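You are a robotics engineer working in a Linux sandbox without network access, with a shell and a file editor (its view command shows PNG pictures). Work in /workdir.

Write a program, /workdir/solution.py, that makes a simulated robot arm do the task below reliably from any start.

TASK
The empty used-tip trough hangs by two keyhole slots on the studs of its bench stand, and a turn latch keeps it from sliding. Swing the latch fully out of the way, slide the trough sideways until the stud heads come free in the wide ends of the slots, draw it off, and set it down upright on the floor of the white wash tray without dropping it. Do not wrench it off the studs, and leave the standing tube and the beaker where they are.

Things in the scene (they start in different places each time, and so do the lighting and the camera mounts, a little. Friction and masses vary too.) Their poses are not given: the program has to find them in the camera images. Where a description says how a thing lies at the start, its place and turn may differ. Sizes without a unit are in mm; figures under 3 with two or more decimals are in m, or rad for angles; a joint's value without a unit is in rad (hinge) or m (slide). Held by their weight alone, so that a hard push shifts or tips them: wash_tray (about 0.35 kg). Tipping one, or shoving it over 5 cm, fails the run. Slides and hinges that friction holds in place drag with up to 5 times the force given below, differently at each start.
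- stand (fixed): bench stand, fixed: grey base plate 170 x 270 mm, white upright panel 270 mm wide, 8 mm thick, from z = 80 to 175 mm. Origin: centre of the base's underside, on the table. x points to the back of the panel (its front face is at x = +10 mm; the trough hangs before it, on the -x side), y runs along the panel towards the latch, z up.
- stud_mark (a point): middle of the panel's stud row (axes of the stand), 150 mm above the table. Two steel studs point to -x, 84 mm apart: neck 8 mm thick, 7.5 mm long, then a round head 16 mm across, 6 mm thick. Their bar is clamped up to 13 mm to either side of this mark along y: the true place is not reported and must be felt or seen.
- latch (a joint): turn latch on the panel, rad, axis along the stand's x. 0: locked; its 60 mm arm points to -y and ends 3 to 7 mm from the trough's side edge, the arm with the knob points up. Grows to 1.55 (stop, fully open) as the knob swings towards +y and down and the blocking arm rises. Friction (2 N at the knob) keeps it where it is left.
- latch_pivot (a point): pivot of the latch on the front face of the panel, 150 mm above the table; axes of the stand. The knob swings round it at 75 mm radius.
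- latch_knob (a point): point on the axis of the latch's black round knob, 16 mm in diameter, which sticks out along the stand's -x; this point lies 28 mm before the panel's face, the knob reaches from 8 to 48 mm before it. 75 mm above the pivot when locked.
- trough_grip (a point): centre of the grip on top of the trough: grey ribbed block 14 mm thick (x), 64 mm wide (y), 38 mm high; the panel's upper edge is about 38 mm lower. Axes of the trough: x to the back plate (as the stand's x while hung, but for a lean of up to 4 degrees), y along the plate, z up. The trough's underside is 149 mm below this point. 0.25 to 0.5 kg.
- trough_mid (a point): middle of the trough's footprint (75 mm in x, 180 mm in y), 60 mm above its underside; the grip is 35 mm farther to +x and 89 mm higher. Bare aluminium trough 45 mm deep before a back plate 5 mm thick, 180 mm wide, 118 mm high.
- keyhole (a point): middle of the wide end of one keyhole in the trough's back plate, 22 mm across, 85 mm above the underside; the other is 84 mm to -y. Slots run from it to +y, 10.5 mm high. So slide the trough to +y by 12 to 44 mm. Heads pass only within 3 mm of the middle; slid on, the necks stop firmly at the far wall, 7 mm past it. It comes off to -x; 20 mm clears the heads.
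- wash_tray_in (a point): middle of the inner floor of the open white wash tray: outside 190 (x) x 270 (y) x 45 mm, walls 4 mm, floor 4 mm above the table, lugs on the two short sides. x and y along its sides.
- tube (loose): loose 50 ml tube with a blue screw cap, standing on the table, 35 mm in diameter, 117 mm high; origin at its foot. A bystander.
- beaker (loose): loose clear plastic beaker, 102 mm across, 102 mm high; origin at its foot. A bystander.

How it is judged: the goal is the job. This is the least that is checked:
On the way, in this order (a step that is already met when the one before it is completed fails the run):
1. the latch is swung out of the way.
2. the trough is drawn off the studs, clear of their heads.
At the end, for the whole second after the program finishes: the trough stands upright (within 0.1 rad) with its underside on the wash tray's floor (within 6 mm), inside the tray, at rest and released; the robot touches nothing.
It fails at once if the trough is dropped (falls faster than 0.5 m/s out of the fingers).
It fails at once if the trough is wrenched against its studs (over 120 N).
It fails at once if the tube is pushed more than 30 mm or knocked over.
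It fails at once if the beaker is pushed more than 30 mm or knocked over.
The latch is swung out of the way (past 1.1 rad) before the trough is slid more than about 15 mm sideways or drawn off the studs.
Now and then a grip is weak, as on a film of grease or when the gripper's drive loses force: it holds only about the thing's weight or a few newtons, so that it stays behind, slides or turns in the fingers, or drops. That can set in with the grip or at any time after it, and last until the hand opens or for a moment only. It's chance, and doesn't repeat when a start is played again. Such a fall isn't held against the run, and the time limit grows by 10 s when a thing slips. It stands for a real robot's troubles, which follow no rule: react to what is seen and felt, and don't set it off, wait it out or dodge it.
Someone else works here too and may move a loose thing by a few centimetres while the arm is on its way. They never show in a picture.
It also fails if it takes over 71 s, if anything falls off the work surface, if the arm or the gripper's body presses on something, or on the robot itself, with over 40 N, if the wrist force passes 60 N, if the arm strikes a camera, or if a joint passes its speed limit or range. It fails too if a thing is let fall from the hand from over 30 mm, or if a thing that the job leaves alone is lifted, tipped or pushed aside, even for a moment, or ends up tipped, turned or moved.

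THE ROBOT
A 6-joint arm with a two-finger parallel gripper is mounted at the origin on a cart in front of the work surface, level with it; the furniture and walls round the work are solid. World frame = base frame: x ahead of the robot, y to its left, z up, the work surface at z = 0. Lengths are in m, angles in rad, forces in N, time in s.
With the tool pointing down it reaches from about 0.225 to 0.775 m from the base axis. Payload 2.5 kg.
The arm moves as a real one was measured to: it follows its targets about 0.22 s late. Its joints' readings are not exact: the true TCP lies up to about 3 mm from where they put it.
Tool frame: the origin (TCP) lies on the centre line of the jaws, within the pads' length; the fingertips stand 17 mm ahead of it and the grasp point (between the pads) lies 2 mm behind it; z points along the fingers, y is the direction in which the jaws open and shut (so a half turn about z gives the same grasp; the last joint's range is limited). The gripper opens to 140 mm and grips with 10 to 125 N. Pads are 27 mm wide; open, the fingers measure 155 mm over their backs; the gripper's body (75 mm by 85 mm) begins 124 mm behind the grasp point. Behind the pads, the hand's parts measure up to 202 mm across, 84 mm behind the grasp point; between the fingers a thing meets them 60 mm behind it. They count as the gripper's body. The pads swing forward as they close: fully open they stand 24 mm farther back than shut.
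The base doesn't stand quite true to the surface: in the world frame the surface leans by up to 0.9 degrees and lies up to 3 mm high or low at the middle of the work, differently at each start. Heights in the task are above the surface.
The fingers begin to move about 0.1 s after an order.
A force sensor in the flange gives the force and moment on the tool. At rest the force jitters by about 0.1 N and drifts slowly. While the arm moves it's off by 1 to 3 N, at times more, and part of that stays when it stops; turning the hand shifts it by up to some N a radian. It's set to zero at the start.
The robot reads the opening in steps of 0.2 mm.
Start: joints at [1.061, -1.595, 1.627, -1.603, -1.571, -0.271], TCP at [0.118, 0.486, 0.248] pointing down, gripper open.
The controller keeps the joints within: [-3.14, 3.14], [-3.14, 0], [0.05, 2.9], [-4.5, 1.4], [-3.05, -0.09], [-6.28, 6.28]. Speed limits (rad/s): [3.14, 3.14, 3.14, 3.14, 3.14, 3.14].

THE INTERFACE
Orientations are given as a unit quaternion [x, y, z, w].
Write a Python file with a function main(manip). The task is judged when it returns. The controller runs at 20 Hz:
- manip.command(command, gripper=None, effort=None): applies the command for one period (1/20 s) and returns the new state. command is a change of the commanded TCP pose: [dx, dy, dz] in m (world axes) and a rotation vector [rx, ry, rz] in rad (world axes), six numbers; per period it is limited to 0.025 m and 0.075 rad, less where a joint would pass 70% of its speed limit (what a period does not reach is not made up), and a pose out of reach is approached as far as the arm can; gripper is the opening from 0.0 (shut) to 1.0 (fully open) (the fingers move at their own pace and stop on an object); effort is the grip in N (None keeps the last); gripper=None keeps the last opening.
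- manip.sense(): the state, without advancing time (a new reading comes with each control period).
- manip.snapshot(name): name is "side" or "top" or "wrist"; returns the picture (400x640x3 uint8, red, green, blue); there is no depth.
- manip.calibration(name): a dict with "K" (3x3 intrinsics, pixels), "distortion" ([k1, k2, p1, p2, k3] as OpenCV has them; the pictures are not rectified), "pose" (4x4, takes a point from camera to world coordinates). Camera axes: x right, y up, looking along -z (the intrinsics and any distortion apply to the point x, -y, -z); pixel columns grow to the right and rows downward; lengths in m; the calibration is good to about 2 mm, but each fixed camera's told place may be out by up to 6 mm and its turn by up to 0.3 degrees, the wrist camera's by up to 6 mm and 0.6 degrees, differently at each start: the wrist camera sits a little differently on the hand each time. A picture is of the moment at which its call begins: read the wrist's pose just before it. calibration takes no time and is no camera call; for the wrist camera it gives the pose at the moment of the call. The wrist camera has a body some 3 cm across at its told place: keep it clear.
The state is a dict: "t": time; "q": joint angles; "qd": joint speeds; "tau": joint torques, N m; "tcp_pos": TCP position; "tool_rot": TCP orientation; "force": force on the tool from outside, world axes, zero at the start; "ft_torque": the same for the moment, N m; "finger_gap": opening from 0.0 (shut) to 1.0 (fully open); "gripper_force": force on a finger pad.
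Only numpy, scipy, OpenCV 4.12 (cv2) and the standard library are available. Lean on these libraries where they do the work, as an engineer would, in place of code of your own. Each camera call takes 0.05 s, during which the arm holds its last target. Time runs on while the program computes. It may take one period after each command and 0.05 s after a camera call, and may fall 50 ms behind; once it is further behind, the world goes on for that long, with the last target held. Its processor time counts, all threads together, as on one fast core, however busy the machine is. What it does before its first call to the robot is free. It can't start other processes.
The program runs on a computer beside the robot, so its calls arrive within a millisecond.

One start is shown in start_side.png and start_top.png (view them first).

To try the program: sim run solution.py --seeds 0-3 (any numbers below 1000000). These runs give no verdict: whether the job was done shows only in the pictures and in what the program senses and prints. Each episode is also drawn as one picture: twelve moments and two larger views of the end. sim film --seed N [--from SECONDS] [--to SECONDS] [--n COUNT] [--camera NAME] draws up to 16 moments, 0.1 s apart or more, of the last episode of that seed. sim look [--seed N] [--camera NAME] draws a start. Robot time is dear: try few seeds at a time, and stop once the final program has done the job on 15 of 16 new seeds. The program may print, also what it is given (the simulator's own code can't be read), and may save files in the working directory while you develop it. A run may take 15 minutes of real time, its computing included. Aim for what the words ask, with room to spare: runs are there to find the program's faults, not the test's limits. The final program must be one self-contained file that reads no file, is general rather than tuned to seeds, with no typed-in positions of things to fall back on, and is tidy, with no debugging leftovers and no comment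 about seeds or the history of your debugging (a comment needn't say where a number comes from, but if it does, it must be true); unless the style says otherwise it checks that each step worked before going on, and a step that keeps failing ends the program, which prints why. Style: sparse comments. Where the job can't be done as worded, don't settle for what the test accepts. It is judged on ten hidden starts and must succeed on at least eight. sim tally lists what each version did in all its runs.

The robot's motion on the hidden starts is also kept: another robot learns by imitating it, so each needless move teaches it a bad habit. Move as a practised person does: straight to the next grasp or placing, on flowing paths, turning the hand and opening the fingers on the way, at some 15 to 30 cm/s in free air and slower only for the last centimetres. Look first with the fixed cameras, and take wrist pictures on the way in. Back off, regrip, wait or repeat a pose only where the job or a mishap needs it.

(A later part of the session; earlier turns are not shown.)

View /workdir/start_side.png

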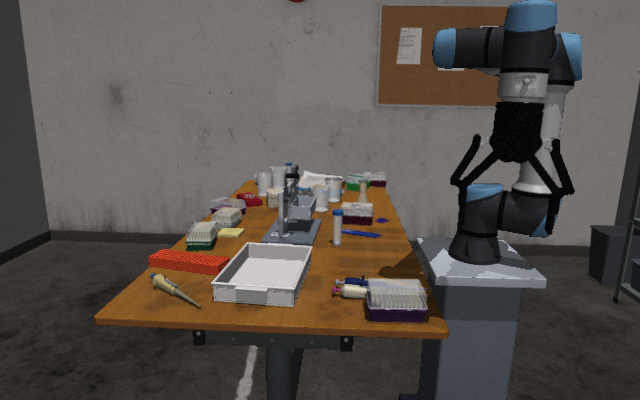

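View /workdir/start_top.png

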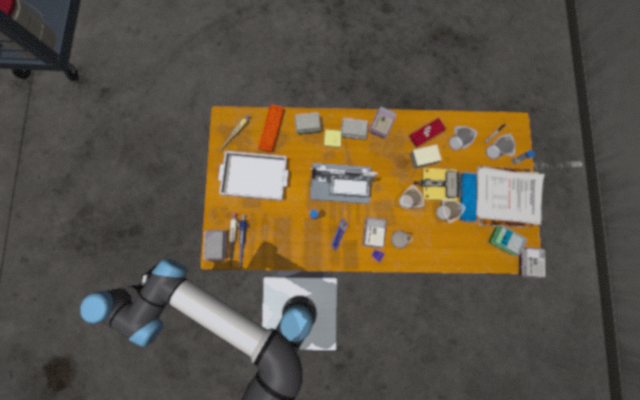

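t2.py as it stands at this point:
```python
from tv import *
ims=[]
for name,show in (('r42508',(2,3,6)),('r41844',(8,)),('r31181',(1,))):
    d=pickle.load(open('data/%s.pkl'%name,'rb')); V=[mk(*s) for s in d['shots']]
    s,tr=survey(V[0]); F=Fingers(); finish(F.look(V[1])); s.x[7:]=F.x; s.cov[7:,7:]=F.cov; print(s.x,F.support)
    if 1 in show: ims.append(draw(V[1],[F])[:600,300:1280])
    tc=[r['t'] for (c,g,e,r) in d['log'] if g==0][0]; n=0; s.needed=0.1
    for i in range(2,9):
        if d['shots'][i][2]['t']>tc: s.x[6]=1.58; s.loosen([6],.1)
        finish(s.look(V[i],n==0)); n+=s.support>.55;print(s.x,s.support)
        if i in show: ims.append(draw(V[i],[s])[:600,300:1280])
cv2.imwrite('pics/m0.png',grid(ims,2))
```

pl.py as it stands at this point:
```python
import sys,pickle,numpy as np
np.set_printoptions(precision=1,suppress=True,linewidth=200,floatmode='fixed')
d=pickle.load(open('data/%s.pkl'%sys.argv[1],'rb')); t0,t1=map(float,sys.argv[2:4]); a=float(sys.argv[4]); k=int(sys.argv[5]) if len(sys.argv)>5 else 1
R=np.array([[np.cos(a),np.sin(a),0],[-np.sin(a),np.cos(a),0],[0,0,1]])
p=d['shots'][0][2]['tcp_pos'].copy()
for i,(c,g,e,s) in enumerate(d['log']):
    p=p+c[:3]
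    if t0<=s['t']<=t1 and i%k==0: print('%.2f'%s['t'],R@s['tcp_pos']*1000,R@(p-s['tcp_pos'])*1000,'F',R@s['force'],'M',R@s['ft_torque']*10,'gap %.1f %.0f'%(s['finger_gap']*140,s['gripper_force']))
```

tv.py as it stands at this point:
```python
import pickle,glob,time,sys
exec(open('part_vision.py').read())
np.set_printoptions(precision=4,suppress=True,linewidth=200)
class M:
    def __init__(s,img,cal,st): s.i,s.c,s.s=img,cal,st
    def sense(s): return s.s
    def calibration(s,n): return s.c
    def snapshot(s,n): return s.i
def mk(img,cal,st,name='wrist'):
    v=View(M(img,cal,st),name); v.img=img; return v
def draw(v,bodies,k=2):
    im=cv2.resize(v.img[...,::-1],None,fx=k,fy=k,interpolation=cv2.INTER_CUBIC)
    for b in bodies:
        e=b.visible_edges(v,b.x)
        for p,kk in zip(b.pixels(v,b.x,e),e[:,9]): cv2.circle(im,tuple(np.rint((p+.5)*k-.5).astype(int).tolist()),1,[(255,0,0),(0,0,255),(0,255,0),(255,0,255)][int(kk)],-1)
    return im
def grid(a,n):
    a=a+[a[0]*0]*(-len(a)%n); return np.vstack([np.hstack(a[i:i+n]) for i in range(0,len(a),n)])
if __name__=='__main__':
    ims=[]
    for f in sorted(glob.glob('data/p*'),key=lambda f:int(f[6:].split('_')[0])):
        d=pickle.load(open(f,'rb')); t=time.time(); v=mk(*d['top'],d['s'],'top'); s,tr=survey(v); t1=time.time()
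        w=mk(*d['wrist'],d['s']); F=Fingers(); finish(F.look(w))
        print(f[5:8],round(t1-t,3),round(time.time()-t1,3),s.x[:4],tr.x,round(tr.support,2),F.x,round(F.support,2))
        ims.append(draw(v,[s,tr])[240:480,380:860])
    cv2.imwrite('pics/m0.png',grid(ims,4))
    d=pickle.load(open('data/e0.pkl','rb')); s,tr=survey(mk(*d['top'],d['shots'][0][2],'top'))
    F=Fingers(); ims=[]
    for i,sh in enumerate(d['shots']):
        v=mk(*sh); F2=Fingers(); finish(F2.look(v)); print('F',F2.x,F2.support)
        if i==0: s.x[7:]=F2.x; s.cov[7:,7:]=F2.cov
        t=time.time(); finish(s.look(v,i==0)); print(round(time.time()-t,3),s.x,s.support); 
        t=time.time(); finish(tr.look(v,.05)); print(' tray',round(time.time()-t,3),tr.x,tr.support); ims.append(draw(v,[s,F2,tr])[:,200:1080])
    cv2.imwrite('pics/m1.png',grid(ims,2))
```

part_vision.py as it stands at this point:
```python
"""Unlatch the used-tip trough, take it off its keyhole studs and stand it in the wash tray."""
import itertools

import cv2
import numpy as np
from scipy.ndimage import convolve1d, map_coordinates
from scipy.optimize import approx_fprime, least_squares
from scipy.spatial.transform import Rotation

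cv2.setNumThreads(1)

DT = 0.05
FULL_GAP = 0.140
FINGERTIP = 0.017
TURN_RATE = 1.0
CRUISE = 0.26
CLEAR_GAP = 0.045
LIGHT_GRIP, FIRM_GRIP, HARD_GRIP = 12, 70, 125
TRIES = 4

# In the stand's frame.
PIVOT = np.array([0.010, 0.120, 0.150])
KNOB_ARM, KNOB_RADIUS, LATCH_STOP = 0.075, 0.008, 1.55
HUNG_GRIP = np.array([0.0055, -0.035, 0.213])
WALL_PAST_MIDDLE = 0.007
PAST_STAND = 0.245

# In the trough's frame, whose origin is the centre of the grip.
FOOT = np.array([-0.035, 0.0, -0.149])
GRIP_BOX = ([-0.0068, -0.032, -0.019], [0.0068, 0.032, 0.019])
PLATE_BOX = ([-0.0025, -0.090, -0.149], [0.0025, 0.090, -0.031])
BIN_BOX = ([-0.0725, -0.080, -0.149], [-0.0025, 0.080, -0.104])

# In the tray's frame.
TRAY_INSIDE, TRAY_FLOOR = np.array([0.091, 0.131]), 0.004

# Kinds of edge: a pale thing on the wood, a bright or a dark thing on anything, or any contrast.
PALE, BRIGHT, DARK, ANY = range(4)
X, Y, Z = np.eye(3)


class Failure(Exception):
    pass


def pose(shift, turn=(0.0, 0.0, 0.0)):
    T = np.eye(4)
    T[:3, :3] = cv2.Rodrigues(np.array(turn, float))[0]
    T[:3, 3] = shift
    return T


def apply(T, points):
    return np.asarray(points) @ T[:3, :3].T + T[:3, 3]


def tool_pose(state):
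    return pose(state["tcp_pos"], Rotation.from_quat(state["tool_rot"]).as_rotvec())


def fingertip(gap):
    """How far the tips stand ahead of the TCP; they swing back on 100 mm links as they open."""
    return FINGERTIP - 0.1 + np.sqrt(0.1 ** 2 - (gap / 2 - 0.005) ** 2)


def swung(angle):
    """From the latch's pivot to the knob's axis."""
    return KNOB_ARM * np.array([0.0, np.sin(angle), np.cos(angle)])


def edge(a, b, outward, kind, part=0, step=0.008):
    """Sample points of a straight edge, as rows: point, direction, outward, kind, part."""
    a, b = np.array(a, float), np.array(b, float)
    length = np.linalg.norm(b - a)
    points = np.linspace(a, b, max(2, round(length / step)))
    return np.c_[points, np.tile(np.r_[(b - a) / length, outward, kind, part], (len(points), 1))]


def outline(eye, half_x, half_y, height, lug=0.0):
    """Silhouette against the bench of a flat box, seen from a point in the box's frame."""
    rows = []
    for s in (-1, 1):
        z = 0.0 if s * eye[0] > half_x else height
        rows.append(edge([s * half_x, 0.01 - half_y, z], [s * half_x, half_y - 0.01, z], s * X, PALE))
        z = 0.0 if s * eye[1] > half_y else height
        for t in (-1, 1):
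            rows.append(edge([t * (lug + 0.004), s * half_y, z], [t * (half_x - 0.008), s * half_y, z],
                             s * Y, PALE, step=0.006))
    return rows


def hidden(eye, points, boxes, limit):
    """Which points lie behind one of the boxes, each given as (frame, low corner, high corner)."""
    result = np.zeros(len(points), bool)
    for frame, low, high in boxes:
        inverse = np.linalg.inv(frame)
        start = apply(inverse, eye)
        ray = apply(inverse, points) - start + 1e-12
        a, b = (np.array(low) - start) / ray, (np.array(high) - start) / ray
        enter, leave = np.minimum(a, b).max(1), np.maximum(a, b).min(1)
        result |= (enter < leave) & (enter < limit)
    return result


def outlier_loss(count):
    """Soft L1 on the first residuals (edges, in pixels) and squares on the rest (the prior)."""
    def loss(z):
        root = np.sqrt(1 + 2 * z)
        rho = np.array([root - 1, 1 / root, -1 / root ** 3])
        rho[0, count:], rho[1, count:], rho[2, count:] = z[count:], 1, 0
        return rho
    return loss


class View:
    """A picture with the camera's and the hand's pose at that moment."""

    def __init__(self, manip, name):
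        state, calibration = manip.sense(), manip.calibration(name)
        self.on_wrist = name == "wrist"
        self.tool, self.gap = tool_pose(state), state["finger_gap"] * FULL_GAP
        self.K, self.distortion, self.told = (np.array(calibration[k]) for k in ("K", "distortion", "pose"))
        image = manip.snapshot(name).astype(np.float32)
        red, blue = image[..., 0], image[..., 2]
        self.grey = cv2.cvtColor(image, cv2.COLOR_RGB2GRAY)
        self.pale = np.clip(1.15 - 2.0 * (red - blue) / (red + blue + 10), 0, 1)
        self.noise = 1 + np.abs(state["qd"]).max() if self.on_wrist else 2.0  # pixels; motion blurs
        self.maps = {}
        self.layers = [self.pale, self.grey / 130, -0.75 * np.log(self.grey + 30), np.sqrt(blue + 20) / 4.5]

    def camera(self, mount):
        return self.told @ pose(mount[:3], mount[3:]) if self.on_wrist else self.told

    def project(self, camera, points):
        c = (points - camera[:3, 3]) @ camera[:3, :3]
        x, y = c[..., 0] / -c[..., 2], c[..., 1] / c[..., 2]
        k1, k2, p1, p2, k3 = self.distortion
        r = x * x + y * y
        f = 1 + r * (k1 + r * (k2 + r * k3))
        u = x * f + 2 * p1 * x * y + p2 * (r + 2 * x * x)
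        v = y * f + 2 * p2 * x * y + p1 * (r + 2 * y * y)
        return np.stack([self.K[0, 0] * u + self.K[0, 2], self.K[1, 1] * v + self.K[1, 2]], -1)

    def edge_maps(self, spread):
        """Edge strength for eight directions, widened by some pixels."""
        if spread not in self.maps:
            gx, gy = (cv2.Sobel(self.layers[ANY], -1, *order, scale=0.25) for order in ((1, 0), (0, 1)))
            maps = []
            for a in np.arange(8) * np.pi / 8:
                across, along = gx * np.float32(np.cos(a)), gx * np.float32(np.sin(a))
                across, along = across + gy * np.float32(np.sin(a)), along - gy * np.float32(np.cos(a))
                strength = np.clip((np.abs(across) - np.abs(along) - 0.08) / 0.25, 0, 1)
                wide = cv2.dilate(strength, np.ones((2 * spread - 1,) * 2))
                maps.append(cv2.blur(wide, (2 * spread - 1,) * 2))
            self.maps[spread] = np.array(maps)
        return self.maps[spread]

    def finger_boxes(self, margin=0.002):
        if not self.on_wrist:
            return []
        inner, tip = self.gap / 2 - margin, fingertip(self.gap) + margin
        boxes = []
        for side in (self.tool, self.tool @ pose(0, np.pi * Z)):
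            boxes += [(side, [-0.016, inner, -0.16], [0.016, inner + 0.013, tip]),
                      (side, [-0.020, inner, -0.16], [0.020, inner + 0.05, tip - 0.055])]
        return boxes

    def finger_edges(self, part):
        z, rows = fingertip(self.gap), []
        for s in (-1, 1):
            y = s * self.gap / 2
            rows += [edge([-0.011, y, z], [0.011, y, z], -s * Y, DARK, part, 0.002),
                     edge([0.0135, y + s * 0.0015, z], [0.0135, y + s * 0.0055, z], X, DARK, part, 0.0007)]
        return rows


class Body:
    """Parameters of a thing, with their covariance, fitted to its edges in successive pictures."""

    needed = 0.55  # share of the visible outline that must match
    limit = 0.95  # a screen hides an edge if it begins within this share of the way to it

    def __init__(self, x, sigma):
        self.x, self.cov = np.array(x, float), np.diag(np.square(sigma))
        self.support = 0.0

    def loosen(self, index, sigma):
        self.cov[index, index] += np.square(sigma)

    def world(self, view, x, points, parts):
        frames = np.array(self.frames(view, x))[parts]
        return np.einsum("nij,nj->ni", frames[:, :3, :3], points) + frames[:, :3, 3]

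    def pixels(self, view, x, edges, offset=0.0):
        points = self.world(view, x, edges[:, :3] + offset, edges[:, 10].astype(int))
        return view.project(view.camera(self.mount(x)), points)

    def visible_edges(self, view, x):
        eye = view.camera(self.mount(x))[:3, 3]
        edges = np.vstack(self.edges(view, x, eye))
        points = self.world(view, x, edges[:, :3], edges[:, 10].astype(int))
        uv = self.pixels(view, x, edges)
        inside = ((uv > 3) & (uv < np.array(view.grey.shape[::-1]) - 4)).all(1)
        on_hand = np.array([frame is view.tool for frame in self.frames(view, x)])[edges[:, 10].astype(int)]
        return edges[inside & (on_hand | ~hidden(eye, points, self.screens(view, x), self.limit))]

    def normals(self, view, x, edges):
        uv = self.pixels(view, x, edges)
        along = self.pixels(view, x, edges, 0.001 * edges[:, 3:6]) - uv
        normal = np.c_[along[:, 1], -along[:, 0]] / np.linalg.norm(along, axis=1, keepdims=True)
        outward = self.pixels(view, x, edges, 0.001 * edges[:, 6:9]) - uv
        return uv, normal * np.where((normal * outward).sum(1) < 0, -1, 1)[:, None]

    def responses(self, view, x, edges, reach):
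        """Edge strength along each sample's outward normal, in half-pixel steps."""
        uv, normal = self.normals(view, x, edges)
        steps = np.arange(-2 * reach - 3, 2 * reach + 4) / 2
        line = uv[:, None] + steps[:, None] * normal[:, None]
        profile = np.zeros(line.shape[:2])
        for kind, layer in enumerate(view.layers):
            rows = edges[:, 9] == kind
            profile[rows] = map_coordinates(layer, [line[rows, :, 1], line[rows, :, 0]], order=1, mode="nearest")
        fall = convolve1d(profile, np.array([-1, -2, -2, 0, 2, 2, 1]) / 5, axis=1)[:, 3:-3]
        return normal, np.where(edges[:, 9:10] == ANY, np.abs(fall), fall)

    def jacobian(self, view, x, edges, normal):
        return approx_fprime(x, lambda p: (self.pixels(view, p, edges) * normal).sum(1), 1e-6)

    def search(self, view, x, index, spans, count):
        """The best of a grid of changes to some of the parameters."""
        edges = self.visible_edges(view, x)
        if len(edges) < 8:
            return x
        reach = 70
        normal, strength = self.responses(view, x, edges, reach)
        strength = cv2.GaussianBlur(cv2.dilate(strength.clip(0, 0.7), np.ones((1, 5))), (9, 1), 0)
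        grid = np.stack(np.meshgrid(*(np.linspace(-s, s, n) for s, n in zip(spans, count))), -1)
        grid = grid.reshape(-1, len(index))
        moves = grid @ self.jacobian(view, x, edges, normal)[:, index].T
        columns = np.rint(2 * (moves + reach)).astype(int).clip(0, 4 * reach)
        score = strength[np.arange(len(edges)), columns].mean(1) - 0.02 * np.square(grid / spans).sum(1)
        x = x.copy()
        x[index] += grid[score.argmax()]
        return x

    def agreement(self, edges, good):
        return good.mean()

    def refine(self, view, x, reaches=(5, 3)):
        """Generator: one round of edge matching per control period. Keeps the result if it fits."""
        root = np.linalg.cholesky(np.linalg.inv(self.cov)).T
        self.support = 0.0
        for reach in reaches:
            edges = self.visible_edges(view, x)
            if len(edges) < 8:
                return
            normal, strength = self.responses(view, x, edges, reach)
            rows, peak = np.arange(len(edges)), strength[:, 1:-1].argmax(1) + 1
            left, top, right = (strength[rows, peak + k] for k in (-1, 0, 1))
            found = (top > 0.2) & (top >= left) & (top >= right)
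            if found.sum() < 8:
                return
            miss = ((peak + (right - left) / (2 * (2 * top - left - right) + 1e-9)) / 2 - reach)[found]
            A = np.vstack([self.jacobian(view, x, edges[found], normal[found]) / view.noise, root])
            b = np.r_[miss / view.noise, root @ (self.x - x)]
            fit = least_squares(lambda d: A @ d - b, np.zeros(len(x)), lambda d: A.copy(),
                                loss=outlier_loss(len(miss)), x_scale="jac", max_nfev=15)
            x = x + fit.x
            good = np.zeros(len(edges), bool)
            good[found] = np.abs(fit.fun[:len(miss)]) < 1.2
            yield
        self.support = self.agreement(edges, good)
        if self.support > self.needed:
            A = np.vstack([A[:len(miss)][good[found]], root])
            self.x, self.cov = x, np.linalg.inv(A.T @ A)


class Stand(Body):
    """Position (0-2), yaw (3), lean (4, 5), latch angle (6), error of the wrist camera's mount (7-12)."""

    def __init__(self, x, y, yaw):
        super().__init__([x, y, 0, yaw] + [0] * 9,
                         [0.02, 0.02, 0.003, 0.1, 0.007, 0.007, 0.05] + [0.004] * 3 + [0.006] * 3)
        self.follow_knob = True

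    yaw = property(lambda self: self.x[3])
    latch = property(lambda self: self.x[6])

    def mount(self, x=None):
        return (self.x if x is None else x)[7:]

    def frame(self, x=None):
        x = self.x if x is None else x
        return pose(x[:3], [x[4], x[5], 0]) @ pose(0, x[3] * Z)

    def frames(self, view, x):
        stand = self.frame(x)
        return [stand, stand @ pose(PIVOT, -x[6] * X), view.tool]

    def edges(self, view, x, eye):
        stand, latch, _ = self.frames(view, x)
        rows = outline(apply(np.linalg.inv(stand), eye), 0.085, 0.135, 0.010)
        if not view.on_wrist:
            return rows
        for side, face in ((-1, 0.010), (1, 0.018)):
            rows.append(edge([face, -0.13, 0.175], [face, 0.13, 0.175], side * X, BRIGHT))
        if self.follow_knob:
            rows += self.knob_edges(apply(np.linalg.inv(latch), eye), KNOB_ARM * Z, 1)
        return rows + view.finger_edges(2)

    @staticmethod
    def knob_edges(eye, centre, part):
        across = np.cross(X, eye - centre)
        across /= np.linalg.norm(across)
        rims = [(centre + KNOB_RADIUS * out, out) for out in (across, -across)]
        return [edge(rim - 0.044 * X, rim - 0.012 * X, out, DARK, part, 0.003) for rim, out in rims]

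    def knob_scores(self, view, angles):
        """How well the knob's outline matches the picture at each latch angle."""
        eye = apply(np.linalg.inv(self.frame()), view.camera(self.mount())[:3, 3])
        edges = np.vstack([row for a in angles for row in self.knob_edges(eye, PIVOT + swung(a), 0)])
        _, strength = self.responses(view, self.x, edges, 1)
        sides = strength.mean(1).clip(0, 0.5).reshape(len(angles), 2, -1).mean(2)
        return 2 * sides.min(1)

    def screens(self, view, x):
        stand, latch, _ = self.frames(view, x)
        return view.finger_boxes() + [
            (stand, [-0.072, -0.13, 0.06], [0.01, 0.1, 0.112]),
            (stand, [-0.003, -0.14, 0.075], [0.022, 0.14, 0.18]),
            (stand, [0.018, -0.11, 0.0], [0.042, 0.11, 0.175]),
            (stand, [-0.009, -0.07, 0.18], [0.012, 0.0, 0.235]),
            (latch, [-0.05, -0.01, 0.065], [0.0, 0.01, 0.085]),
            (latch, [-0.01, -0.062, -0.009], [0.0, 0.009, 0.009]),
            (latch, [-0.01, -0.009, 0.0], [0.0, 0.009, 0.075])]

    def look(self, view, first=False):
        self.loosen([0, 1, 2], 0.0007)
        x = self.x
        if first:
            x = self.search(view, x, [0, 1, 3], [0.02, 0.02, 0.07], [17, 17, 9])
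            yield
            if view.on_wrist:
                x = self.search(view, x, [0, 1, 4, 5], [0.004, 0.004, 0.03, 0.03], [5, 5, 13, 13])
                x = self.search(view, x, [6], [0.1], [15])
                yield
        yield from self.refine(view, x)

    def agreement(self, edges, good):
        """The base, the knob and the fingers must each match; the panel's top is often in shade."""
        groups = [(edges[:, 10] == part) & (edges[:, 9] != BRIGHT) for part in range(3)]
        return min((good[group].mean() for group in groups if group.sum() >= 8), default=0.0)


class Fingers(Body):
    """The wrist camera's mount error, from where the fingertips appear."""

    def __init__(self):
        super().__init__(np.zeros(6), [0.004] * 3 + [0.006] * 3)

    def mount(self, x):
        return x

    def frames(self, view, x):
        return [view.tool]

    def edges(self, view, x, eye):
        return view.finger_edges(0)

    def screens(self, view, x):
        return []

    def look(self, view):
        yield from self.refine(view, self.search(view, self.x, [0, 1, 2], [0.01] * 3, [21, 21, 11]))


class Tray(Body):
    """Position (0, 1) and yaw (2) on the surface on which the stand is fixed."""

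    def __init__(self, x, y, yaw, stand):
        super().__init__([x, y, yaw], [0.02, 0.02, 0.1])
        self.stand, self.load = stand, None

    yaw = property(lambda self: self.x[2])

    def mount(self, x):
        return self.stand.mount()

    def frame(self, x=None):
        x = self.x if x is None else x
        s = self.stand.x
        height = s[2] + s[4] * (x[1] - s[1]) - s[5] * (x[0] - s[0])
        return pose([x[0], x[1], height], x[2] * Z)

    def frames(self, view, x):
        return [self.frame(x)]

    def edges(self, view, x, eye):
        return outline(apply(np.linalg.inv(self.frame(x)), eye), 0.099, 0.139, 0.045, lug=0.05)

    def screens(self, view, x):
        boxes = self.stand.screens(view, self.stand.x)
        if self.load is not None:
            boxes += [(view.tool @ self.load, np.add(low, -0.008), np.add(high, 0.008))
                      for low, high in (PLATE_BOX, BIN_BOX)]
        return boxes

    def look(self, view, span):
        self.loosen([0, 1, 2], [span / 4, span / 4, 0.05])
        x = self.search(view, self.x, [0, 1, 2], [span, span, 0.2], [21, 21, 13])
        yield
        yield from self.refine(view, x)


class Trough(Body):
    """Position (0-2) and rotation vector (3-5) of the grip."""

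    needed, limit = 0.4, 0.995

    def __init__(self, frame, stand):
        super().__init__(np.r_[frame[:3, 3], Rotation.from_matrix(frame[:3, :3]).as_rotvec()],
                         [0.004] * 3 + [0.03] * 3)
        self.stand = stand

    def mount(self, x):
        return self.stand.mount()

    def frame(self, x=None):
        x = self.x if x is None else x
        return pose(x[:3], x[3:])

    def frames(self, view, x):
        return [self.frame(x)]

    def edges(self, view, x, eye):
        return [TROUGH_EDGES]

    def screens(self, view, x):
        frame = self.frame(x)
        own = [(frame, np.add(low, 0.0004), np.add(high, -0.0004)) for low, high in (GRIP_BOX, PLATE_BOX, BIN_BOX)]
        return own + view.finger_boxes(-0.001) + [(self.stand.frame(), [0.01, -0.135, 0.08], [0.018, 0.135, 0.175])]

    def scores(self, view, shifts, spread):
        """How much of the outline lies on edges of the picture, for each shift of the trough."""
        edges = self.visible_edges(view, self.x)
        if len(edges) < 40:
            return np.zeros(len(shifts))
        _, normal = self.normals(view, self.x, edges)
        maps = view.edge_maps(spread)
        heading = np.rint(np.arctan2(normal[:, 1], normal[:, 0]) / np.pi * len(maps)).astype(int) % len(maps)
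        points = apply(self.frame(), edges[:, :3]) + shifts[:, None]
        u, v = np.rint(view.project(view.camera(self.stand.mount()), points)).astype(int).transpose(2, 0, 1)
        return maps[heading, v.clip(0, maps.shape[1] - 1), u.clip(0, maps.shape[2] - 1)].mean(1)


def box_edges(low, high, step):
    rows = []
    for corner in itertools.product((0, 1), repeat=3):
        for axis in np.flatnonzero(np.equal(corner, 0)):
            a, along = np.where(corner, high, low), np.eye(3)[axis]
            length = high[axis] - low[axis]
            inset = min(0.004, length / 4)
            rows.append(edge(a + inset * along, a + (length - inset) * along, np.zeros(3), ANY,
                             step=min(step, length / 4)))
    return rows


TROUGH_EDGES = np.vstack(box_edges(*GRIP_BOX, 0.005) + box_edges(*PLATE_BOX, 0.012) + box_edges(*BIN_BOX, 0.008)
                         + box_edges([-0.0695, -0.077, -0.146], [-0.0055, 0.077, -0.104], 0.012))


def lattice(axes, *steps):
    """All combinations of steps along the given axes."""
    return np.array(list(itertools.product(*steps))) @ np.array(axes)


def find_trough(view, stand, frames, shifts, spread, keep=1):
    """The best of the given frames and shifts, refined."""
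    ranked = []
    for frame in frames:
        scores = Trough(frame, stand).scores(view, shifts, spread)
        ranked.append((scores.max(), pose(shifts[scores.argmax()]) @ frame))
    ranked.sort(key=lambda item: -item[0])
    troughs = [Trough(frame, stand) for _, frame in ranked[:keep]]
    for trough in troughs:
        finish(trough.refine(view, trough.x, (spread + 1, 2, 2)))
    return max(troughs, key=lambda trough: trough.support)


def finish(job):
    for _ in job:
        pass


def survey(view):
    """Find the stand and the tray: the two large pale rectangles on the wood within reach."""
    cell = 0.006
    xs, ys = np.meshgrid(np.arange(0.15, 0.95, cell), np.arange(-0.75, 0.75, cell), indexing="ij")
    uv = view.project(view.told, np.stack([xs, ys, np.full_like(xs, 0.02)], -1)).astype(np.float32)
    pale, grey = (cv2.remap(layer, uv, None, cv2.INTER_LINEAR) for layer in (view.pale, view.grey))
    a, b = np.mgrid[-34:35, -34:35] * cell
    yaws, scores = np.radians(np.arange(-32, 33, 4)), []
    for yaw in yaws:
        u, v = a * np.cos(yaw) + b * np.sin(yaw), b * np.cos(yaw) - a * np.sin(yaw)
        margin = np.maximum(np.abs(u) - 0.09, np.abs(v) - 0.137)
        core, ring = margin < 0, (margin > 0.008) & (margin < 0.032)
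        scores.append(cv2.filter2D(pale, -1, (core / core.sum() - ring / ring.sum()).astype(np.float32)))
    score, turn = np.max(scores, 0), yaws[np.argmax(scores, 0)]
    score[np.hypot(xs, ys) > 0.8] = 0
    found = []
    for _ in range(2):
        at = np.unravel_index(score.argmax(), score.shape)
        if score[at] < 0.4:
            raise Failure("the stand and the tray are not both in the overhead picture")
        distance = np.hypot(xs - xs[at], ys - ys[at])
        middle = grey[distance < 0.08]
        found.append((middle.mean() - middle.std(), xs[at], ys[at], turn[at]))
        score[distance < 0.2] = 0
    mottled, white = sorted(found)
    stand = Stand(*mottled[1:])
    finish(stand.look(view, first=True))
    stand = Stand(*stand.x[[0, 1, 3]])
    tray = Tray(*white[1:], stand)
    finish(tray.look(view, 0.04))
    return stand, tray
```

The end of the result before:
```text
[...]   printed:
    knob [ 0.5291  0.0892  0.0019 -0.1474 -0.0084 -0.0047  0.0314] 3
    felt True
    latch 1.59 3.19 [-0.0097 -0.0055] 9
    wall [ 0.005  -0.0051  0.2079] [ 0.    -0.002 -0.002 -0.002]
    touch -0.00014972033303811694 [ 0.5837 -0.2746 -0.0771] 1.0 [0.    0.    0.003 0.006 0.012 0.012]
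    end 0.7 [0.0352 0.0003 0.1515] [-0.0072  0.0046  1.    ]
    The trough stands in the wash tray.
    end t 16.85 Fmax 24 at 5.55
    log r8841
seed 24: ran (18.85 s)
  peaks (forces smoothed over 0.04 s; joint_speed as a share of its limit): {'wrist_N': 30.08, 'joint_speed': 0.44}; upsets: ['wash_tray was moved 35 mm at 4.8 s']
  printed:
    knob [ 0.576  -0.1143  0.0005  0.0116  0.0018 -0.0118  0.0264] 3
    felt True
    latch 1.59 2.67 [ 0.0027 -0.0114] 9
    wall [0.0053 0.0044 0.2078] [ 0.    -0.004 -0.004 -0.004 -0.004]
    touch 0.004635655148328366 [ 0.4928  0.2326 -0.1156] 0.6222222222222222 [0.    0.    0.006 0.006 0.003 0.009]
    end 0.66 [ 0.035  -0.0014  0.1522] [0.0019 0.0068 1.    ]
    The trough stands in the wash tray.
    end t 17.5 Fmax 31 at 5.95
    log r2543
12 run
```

```bash
cd /workdir; cat > t2.py <<'E'
from tv import *
ims=[]
for name in ('r13784','r42479','r25940'):
    d=pickle.load(open('data/%s.pkl'%name,'rb')); V=[mk(*s) for s in d['shots']]
    s,tr=survey(V[0]); F=Fingers(); finish(F.look(V[1])); s.x[7:]=F.x; s.cov[7:,7:]=F.cov
    tc=[r['t'] for (c,g,e,r) in d['log'] if g==0][0]; n=0; k=0; ang=np.arange(0,1.66,.03)
    for i in range(2,14):
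        if d['shots'][i][2]['t']>tc:
            s.follow_knob=False; q=s.knob_scores(V[i],ang); print(name,i,ang[q.argmax()],q[-18:].round(2)); k+=1
        finish(s.look(V[i],n==0)); n+=s.support>.55
        if k:
            s.follow_knob=True; s.x[6]=1.55; ims.append(draw(V[i],[s],3)[150:750,500:1100]); s.follow_knob=False
        if k==3: break
cv2.imwrite('pics/m0.png',grid(ims,3))
E
python3 t2.py; python3 pl.py r42479 4 9 -0.166 3
```

View /workdir/pics/m0.png

```text
r13784 5 1.26 [0.   0.01 0.06 0.21 0.41 0.25 0.15 0.09 0.05 0.03 0.02 0.02 0.01 0.01 0.   0.   0.01 0.03]
r13784 6 1.26 [0.02 0.07 0.14 0.23 0.28 0.22 0.18 0.14 0.11 0.1  0.08 0.08 0.08 0.09 0.11 0.12 0.15 0.19]
r13784 7 1.65 [0.15 0.12 0.09 0.07 0.05 0.05 0.04 0.04 0.03 0.03 0.02 0.03 0.04 0.06 0.08 0.1  0.14 0.17]
r42479 9 1.23 [0.01 0.01 0.1  0.41 0.3  0.14 0.06 0.02 0.01 0.   0.   0.   0.   0.   0.   0.   0.01 0.01]
r42479 10 1.23 [0.04 0.12 0.18 0.24 0.22 0.18 0.14 0.11 0.08 0.07 0.06 0.05 0.05 0.04 0.05 0.06 0.09 0.13]
r42479 11 1.6199999999999999 [0.22 0.3  0.42 0.46 0.41 0.35 0.3  0.27 0.24 0.22 0.23 0.25 0.31 0.38 0.45 0.5  0.54 0.52]
r25940 5 1.65 [0.   0.   0.01 0.03 0.01 0.05 0.14 0.26 0.24 0.22 0.2  0.18 0.17 0.18 0.19 0.21 0.24 0.27]
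r25940 6 1.47 [0.   0.   0.   0.   0.01 0.05 0.14 0.24 0.26 0.27 0.27 0.27 0.27 0.26 0.25 0.24 0.23 0.2 ]
r25940 7 1.53 [0.   0.   0.04 0.15 0.33 0.49 0.51 0.45 0.43 0.42 0.44 0.5  0.59 0.68 0.67 0.62 0.54 0.4 ]
4.05 [539.8 134.1 291.5] [-1.7  1.4  8.5] F [ 1.3 -1.1 -0.9] M [0.0 0.1 0.0] gap 50.1 0
4.20 [538.7 135.1 297.5] [-0.5  0.4  2.5] F [ 0.7 -0.8 -0.3] M [ 0.0 -0.0  0.1] gap 50.1 0
4.35 [538.3 135.4 299.3] [-0.2  0.1  0.7] F [ 0.9 -1.2 -0.2] M [ 0.0 -0.1  0.1] gap 50.1 0
4.60 [538.2 135.3 299.8] [ 0.4 -4.0 -8.3] F [ 0.8 -0.6 -0.3] M [ 0.2 -0.0  0.1] gap 50.1 0
4.80 [539.1 131.4 290.5] [  2.2  -5.2 -16.9] F [ 1.1 -1.0 -0.3] M [-0.2 -0.0  0.1] gap 50.1 0
4.95 [541.4 127.5 276.8] [  4.4  -5.8 -28.1] F [ 0.8 -1.6 -0.2] M [0.1 0.1 0.1] gap 50.1 0
5.15 [545.0 122.9 254.0] [  2.0  -2.4 -21.5] F [ 0.8 -1.3  0.4] M [-0.1  0.0  0.1] gap 50.1 0
5.30 [546.4 121.2 239.6] [  0.8  -0.9 -13.4] F [ 1.2 -1.5 -0.3] M [-0.1 -0.2  0.0] gap 50.1 0
5.45 [547.0 120.5 230.4] [ 0.4 -0.3 -5.4] F [ 1.2 -1.0  0.0] M [-0.0 -0.1 -0.0] gap 50.1 0
5.60 [547.2 120.3 226.6] [ 0.1 -0.1 -1.6] F [ 1.1 -1.1 -0.6] M [-0.0  0.0  0.0] gap 40.1 0
5.75 [547.3 120.2 225.7] [ 0.0  0.0 -0.7] F [-1.0 -1.9  5.1] M [-1.3  8.0 -0.2] gap 15.2 15
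5.90 [547.3 120.3 225.6] [ 0.0  3.0 -1.0] F [-2.7 -2.7  7.7] M [-3.8 12.0 -0.2] gap 15.2 15
6.05 [547.4 122.3 225.4] [-0.0 14.1 -2.8] F [-3.9 -8.4  8.6] M [-22.5  15.8  -0.1] gap 15.2 15
6.20 [547.5 131.3 223.7] [-0.1 20.3 -6.2] F [-2.2 -8.1  6.1] M [-21.9  10.6  -0.2] gap 15.2 15
6.35 [547.7 144.7 219.6] [ -0.2  20.7 -10.7] F [-0.8 -7.1  6.5] M [-19.5   6.2  -0.3] gap 15.2 15
6.50 [547.9 158.5 212.4] [ -0.3  18.5 -14.9] F [ 0.6 -5.9  5.1] M [-17.9   2.9  -0.3] gap 15.2 15
6.65 [548.1 170.7 202.4] [ -0.3  15.0 -18.1] F [ 1.2 -5.8  5.0] M [-17.1   1.7  -0.3] gap 15.2 15
6.80 [548.3 180.6 190.2] [ -0.3  10.4 -18.3] F [ 1.3 -6.3  5.3] M [-17.0  -0.1  -0.2] gap 15.2 15
6.95 [548.4 187.2 178.0] [ -0.4   6.1 -15.0] F [ 2.4 -6.3  3.9] M [-20.9  -2.7  -0.2] gap 15.2 14
7.10 [548.5 190.4 168.0] [ -0.4   3.6 -11.1] F [  1.8 -10.1   3.9] M [-31.8  -4.4  -0.0] gap 15.2 14
7.25 [548.6 191.7 160.6] [-0.5  2.3 -8.0] F [  2.2 -13.5   3.9] M [-40.5  -3.8  -0.0] gap 15.2 14
7.40 [549.0 192.0 156.5] [-0.2 -0.1  1.6] F [ -8.5 -15.9  32.4] M [-47.6  30.9  -0.8] gap 15.2 16
7.55 [548.7 192.4 156.4] [ 0.0 -0.5  1.6] F [ 1.4 -1.5 -0.5] M [0.4 0.0 0.2] gap 25.1 0
7.70 [548.7 192.2 157.3] [ 0.1 -0.3  4.0] F [ 1.1 -1.7 -0.3] M [-0.1 -0.1  0.2] gap 44.9 0
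7.85 [548.6 192.0 160.8] [-0.1 -0.4 18.3] F [ 1.5 -1.4 -1.8] M [-0.0 -0.0  0.1] gap 44.9 0
8.00 [548.6 191.5 173.8] [-0.3 -4.5 34.0] F [ 1.2 -1.4 -1.7] M [ 0.2 -0.1  0.1] gap 44.9 0
8.15 [548.7 188.2 197.1] [ -0.7 -11.5  40.0] F [ 1.4 -0.7 -0.7] M [ 0.4 -0.2  0.1] gap 44.9 0
8.30 [548.9 180.1 224.5] [ -0.2 -18.1  35.2] F [ 0.8 -0.7  0.6] M [ 0.3 -0.1  0.1] gap 44.9 0
8.50 [549.3 164.8 252.5] [  2.2 -27.6  14.2] F [ 1.3  0.4 -0.4] M [ 0.9  0.2 -0.0] gap 44.9 0
8.70 [552.1 137.9 264.0] [  3.7 -30.7   4.2] F [ 0.3 -1.9 -0.0] M [-1.0 -0.2  0.1] gap 44.9 0
8.85 [554.9 115.8 267.0] [  4.9 -38.6   1.9] F [ 0.8  0.6 -0.9] M [ 0.5  0.1 -0.0] gap 44.9 0
```

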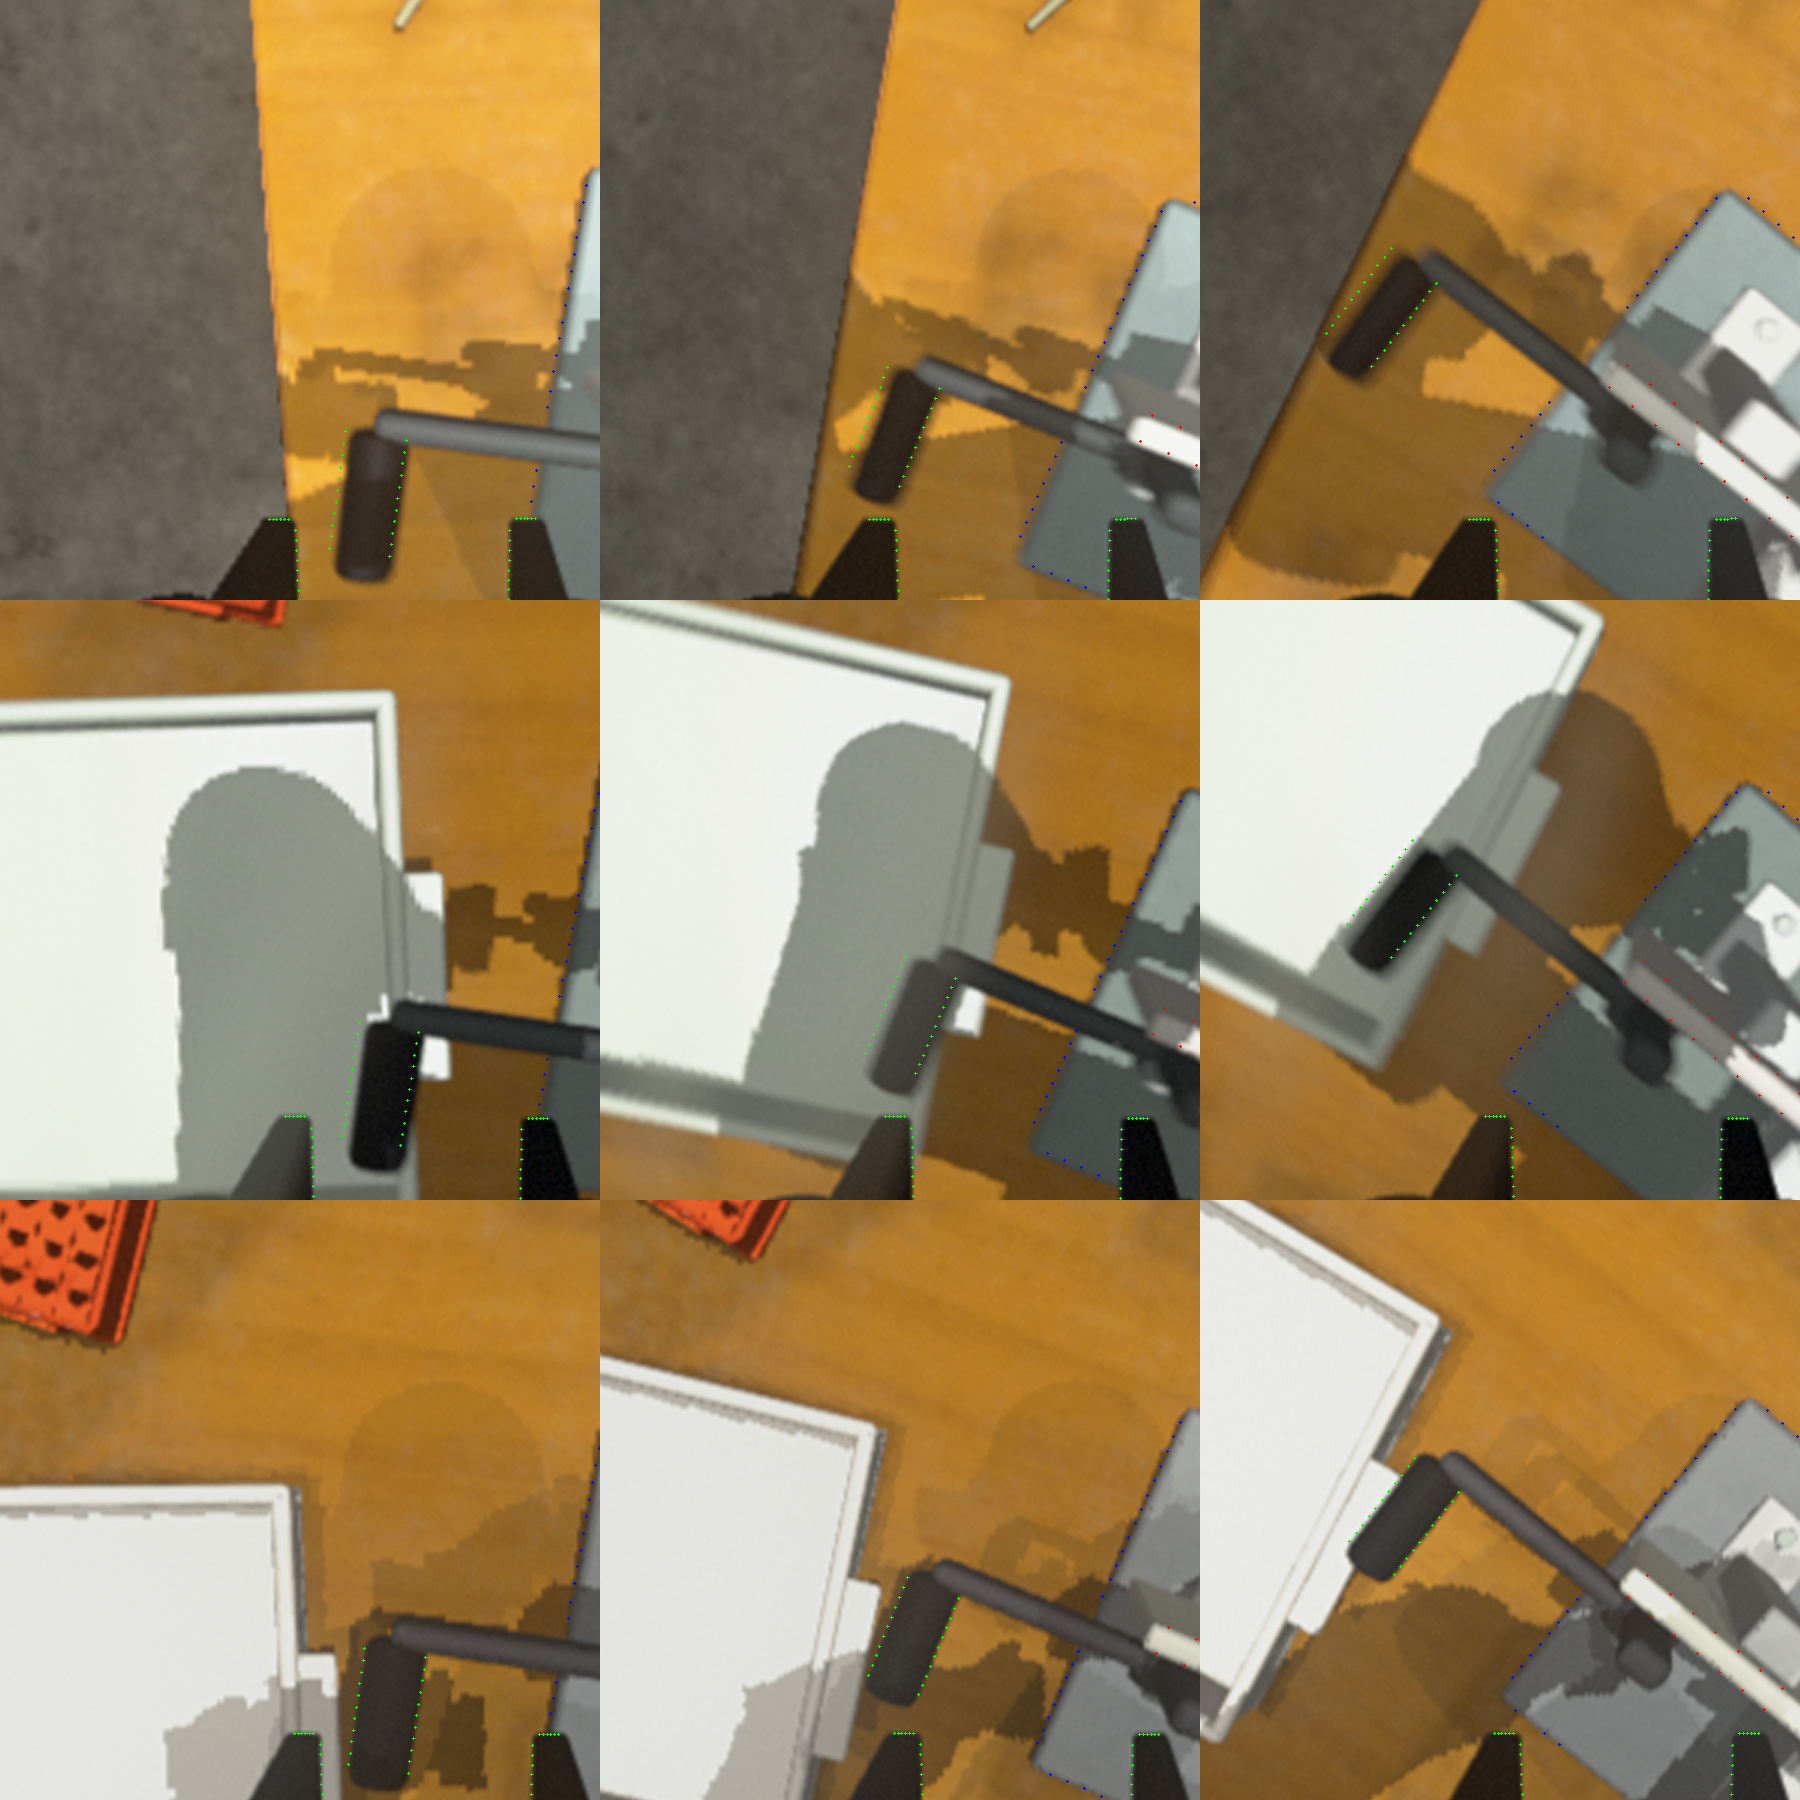

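```bash
cd /workdir; python3 - <<'E'
s=open('part_vision.py').read()
a=s.index("    @staticmethod\n    def knob_edges"); b=s.index("    def screens",a)
s=s[:a]+'''    @staticmethod
    def knob_edges(eye, centre, part):
        """The two sides and the free end of the knob's silhouette, eleven samples each."""
        across = np.cross(X, eye - centre)
        across /= np.linalg.norm(across)
        rows = [edge(centre + KNOB_RADIUS * out - 0.044 * X, centre + KNOB_RADIUS * out - 0.011 * X,
                     out, DARK, part, 0.003) for out in (across, -across)]
        end = centre - 0.0475 * X + 0.8 * KNOB_RADIUS * np.cross(across, X) * np.sign(eye[0] - centre[0] + 0.048)
        return rows + [edge(end - 0.0033 * across, end + 0.0033 * across, -X, DARK, part, 0.0006)]

    def knob_scores(self, view, angles):
        """How well the knob's outline matches the picture at each latch angle."""
        eye = apply(np.linalg.inv(self.frame()), view.camera(self.mount())[:3, 3])
        edges = np.vstack([row for a in angles for row in self.knob_edges(eye, PIVOT + swung(a), 0)])
        _, strength = self.responses(view, self.x, edges, 6)
        lines = strength.clip(0, 0.4).reshape(len(angles), 3, 11, -1).mean(2) / 0.4
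        return (lines * np.exp(-np.square(np.linspace(-6, 6, 25) / 4.5))).max(2).prod(1)

'''+s[b:]
s=s.replace("KNOB_ARM * Z, 1)\n","KNOB_ARM * Z, 1)[:2]\n")
open('part_vision.py','w').write(s)
E
cat > t4.py <<'E'
from tv import *
def ag(self,e,good):
    self.dbg=[round(float(good[g].mean()),1) if g.sum() else None for g in [(e[:,10]==p)&(e[:,9]!=BRIGHT) for p in range(3)]+[e[:,9]==BRIGHT]]; return old(self,e,good)
old=Stand.agreement; Stand.agreement=ag
for f in sorted(glob.glob('data/r*')):
    d=pickle.load(open(f,'rb')); V=[mk(*s) for s in d['shots']]; L=d['log']
    tc=[r['t'] for (c,g,e,r) in L if g==0][0]
    s,tr=survey(V[0]); F=Fingers(); finish(F.look(V[1])); s.x[7:]=F.x; s.cov[7:,7:]=F.cov
    n=0; ang=np.arange(0,1.8,.03); sc=0*ang; ss=[]; la=[]
    for v,sh in zip(V[2:],d['shots'][2:]):
        t=sh[2]['t']
        if t>tc:
            s.follow_knob=False; q=s.knob_scores(v,ang); sc+=q; la.append((ang[q.argmax()],q.max()))
        s.dbg=None; finish(s.look(v,n==0)); n+=s.support>s.needed
        if t<tc and s.support<.8: ss.append((V.index(v),round(v.noise,1),s.dbg))
        if len(la)==3: break
    print(f[5:],ss,'| latch %.2f %.2f'%(ang[sc.argmax()],sc.max()),np.round(la,2).ravel())
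E
OMP_NUM_THREADS=1 python3 t4.py
```

```text
r13784.pkl [(2, np.float64(1.5), [1.0, 0.1, 1.0, 0.3])] | latch 1.41 0.48 [1.41 0.22 1.38 0.22 1.5  0.05]
r14959.pkl [(2, np.float64(1.5), [1.0, 0.5, 0.9, 1.0])] | latch 1.53 0.71 [1.59 0.23 1.53 0.27 1.5  0.23]
r18023.pkl [] | latch 1.53 2.67 [1.56 0.86 1.5  0.95 1.53 0.93]
r21616.pkl [] | latch 1.53 1.32 [1.53 0.39 1.53 0.6  1.53 0.32]
r2543.pkl [] | latch 1.56 2.46 [1.56 0.72 1.5  0.88 1.53 0.87]
r25940.pkl [(2, np.float64(1.4), [1.0, 0.0, 1.0, 0.9])] | latch 1.53 0.92 [1.56 0.15 1.5  0.14 1.5  0.65]
r31181.pkl [(3, np.float64(1.5), [1.0, 0.6, 1.0, 1.0])] | latch 1.53 1.90 [1.53 0.68 1.53 0.7  1.53 0.52]
r41404.pkl [] | latch 1.56 2.85 [1.56 0.95 1.53 0.99 1.53 0.96]
r41844.pkl [(2, np.float64(1.4), [1.0, 0.3, 1.0, 1.0]), (3, np.float64(1.4), [1.0, 0.4, 1.0, 1.0])] | latch 1.50 2.08 [1.53 0.67 1.47 0.78 1.47 0.66]
r42479.pkl [(2, np.float64(1.4), [1.0, 0.4, 0.8, 0.8]), (3, np.float64(1.4), [1.0, 0.5, 0.7, 0.9])] | latch 1.41 0.79 [1.41 0.28 1.35 0.08 1.38 0.44]
r42508.pkl [(2, np.float64(1.5), [1.0, 0.0, 1.0, 1.0]), (3, np.float64(1.5), [1.0, 0.5, 1.0, 0.8])] | latch 1.50 1.78 [1.5  0.8  1.53 0.6  1.59 0.41]
r48133.pkl [] | latch 1.53 1.77 [1.59 0.35 1.5  0.72 1.5  0.74]
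r53128.pkl [(2, np.float64(1.4), [1.0, 0.8, 0.9, 0.9])] | latch 1.53 2.77 [1.56 0.84 1.5  0.97 1.5  0.97]
r57418.pkl [] | latch 1.53 2.02 [1.59 0.62 1.53 0.97 1.53 0.45]
r610.pkl [(2, np.float64(1.5), [1.0, 0.6, 1.0, 0.5])] | latch 1.56 2.13 [1.59 0.93 1.53 0.95 1.56 0.27]
r63176.pkl [] | latch 1.53 2.31 [1.56 0.75 1.53 0.77 1.53 0.82]
r67318.pkl [] | latch 1.50 2.88 [1.53 0.94 1.5  0.99 1.5  0.98]
r75204.pkl [] | latch 1.50 2.41 [1.5  0.82 1.5  0.97 1.47 0.62]
r76228.pkl [] | latch 1.53 2.72 [1.53 0.84 1.47 0.93 1.53 0.96]
r79351.pkl [(2, np.float64(1.4), [1.0, 0.5, 1.0, 1.0]), (3, np.float64(1.4), [1.0, 0.7, 1.0, 1.0])] | latch 1.47 1.90 [1.47 0.64 1.47 0.77 1.47 0.49]
r81763.pkl [(2, np.float64(1.4), [1.0, 0.8, 1.0, 1.0])] | latch 1.53 1.38 [1.53 0.56 1.53 0.43 1.53 0.4 ]
r82699.pkl [(2, np.float64(1.4), [1.0, 0.8, 0.9, 1.0])] | latch 1.50 2.81 [1.5  0.98 1.47 0.97 1.47 0.88]
r86765.pkl [] | latch 1.56 2.00 [1.62 0.78 1.53 0.74 1.56 0.59]
r8841.pkl [] | latch 1.53 2.83 [1.56 0.98 1.5  0.97 1.53 0.94]
r94383.pkl [] | latch 1.53 1.84 [1.53 0.44 1.53 0.59 1.53 0.81]
```

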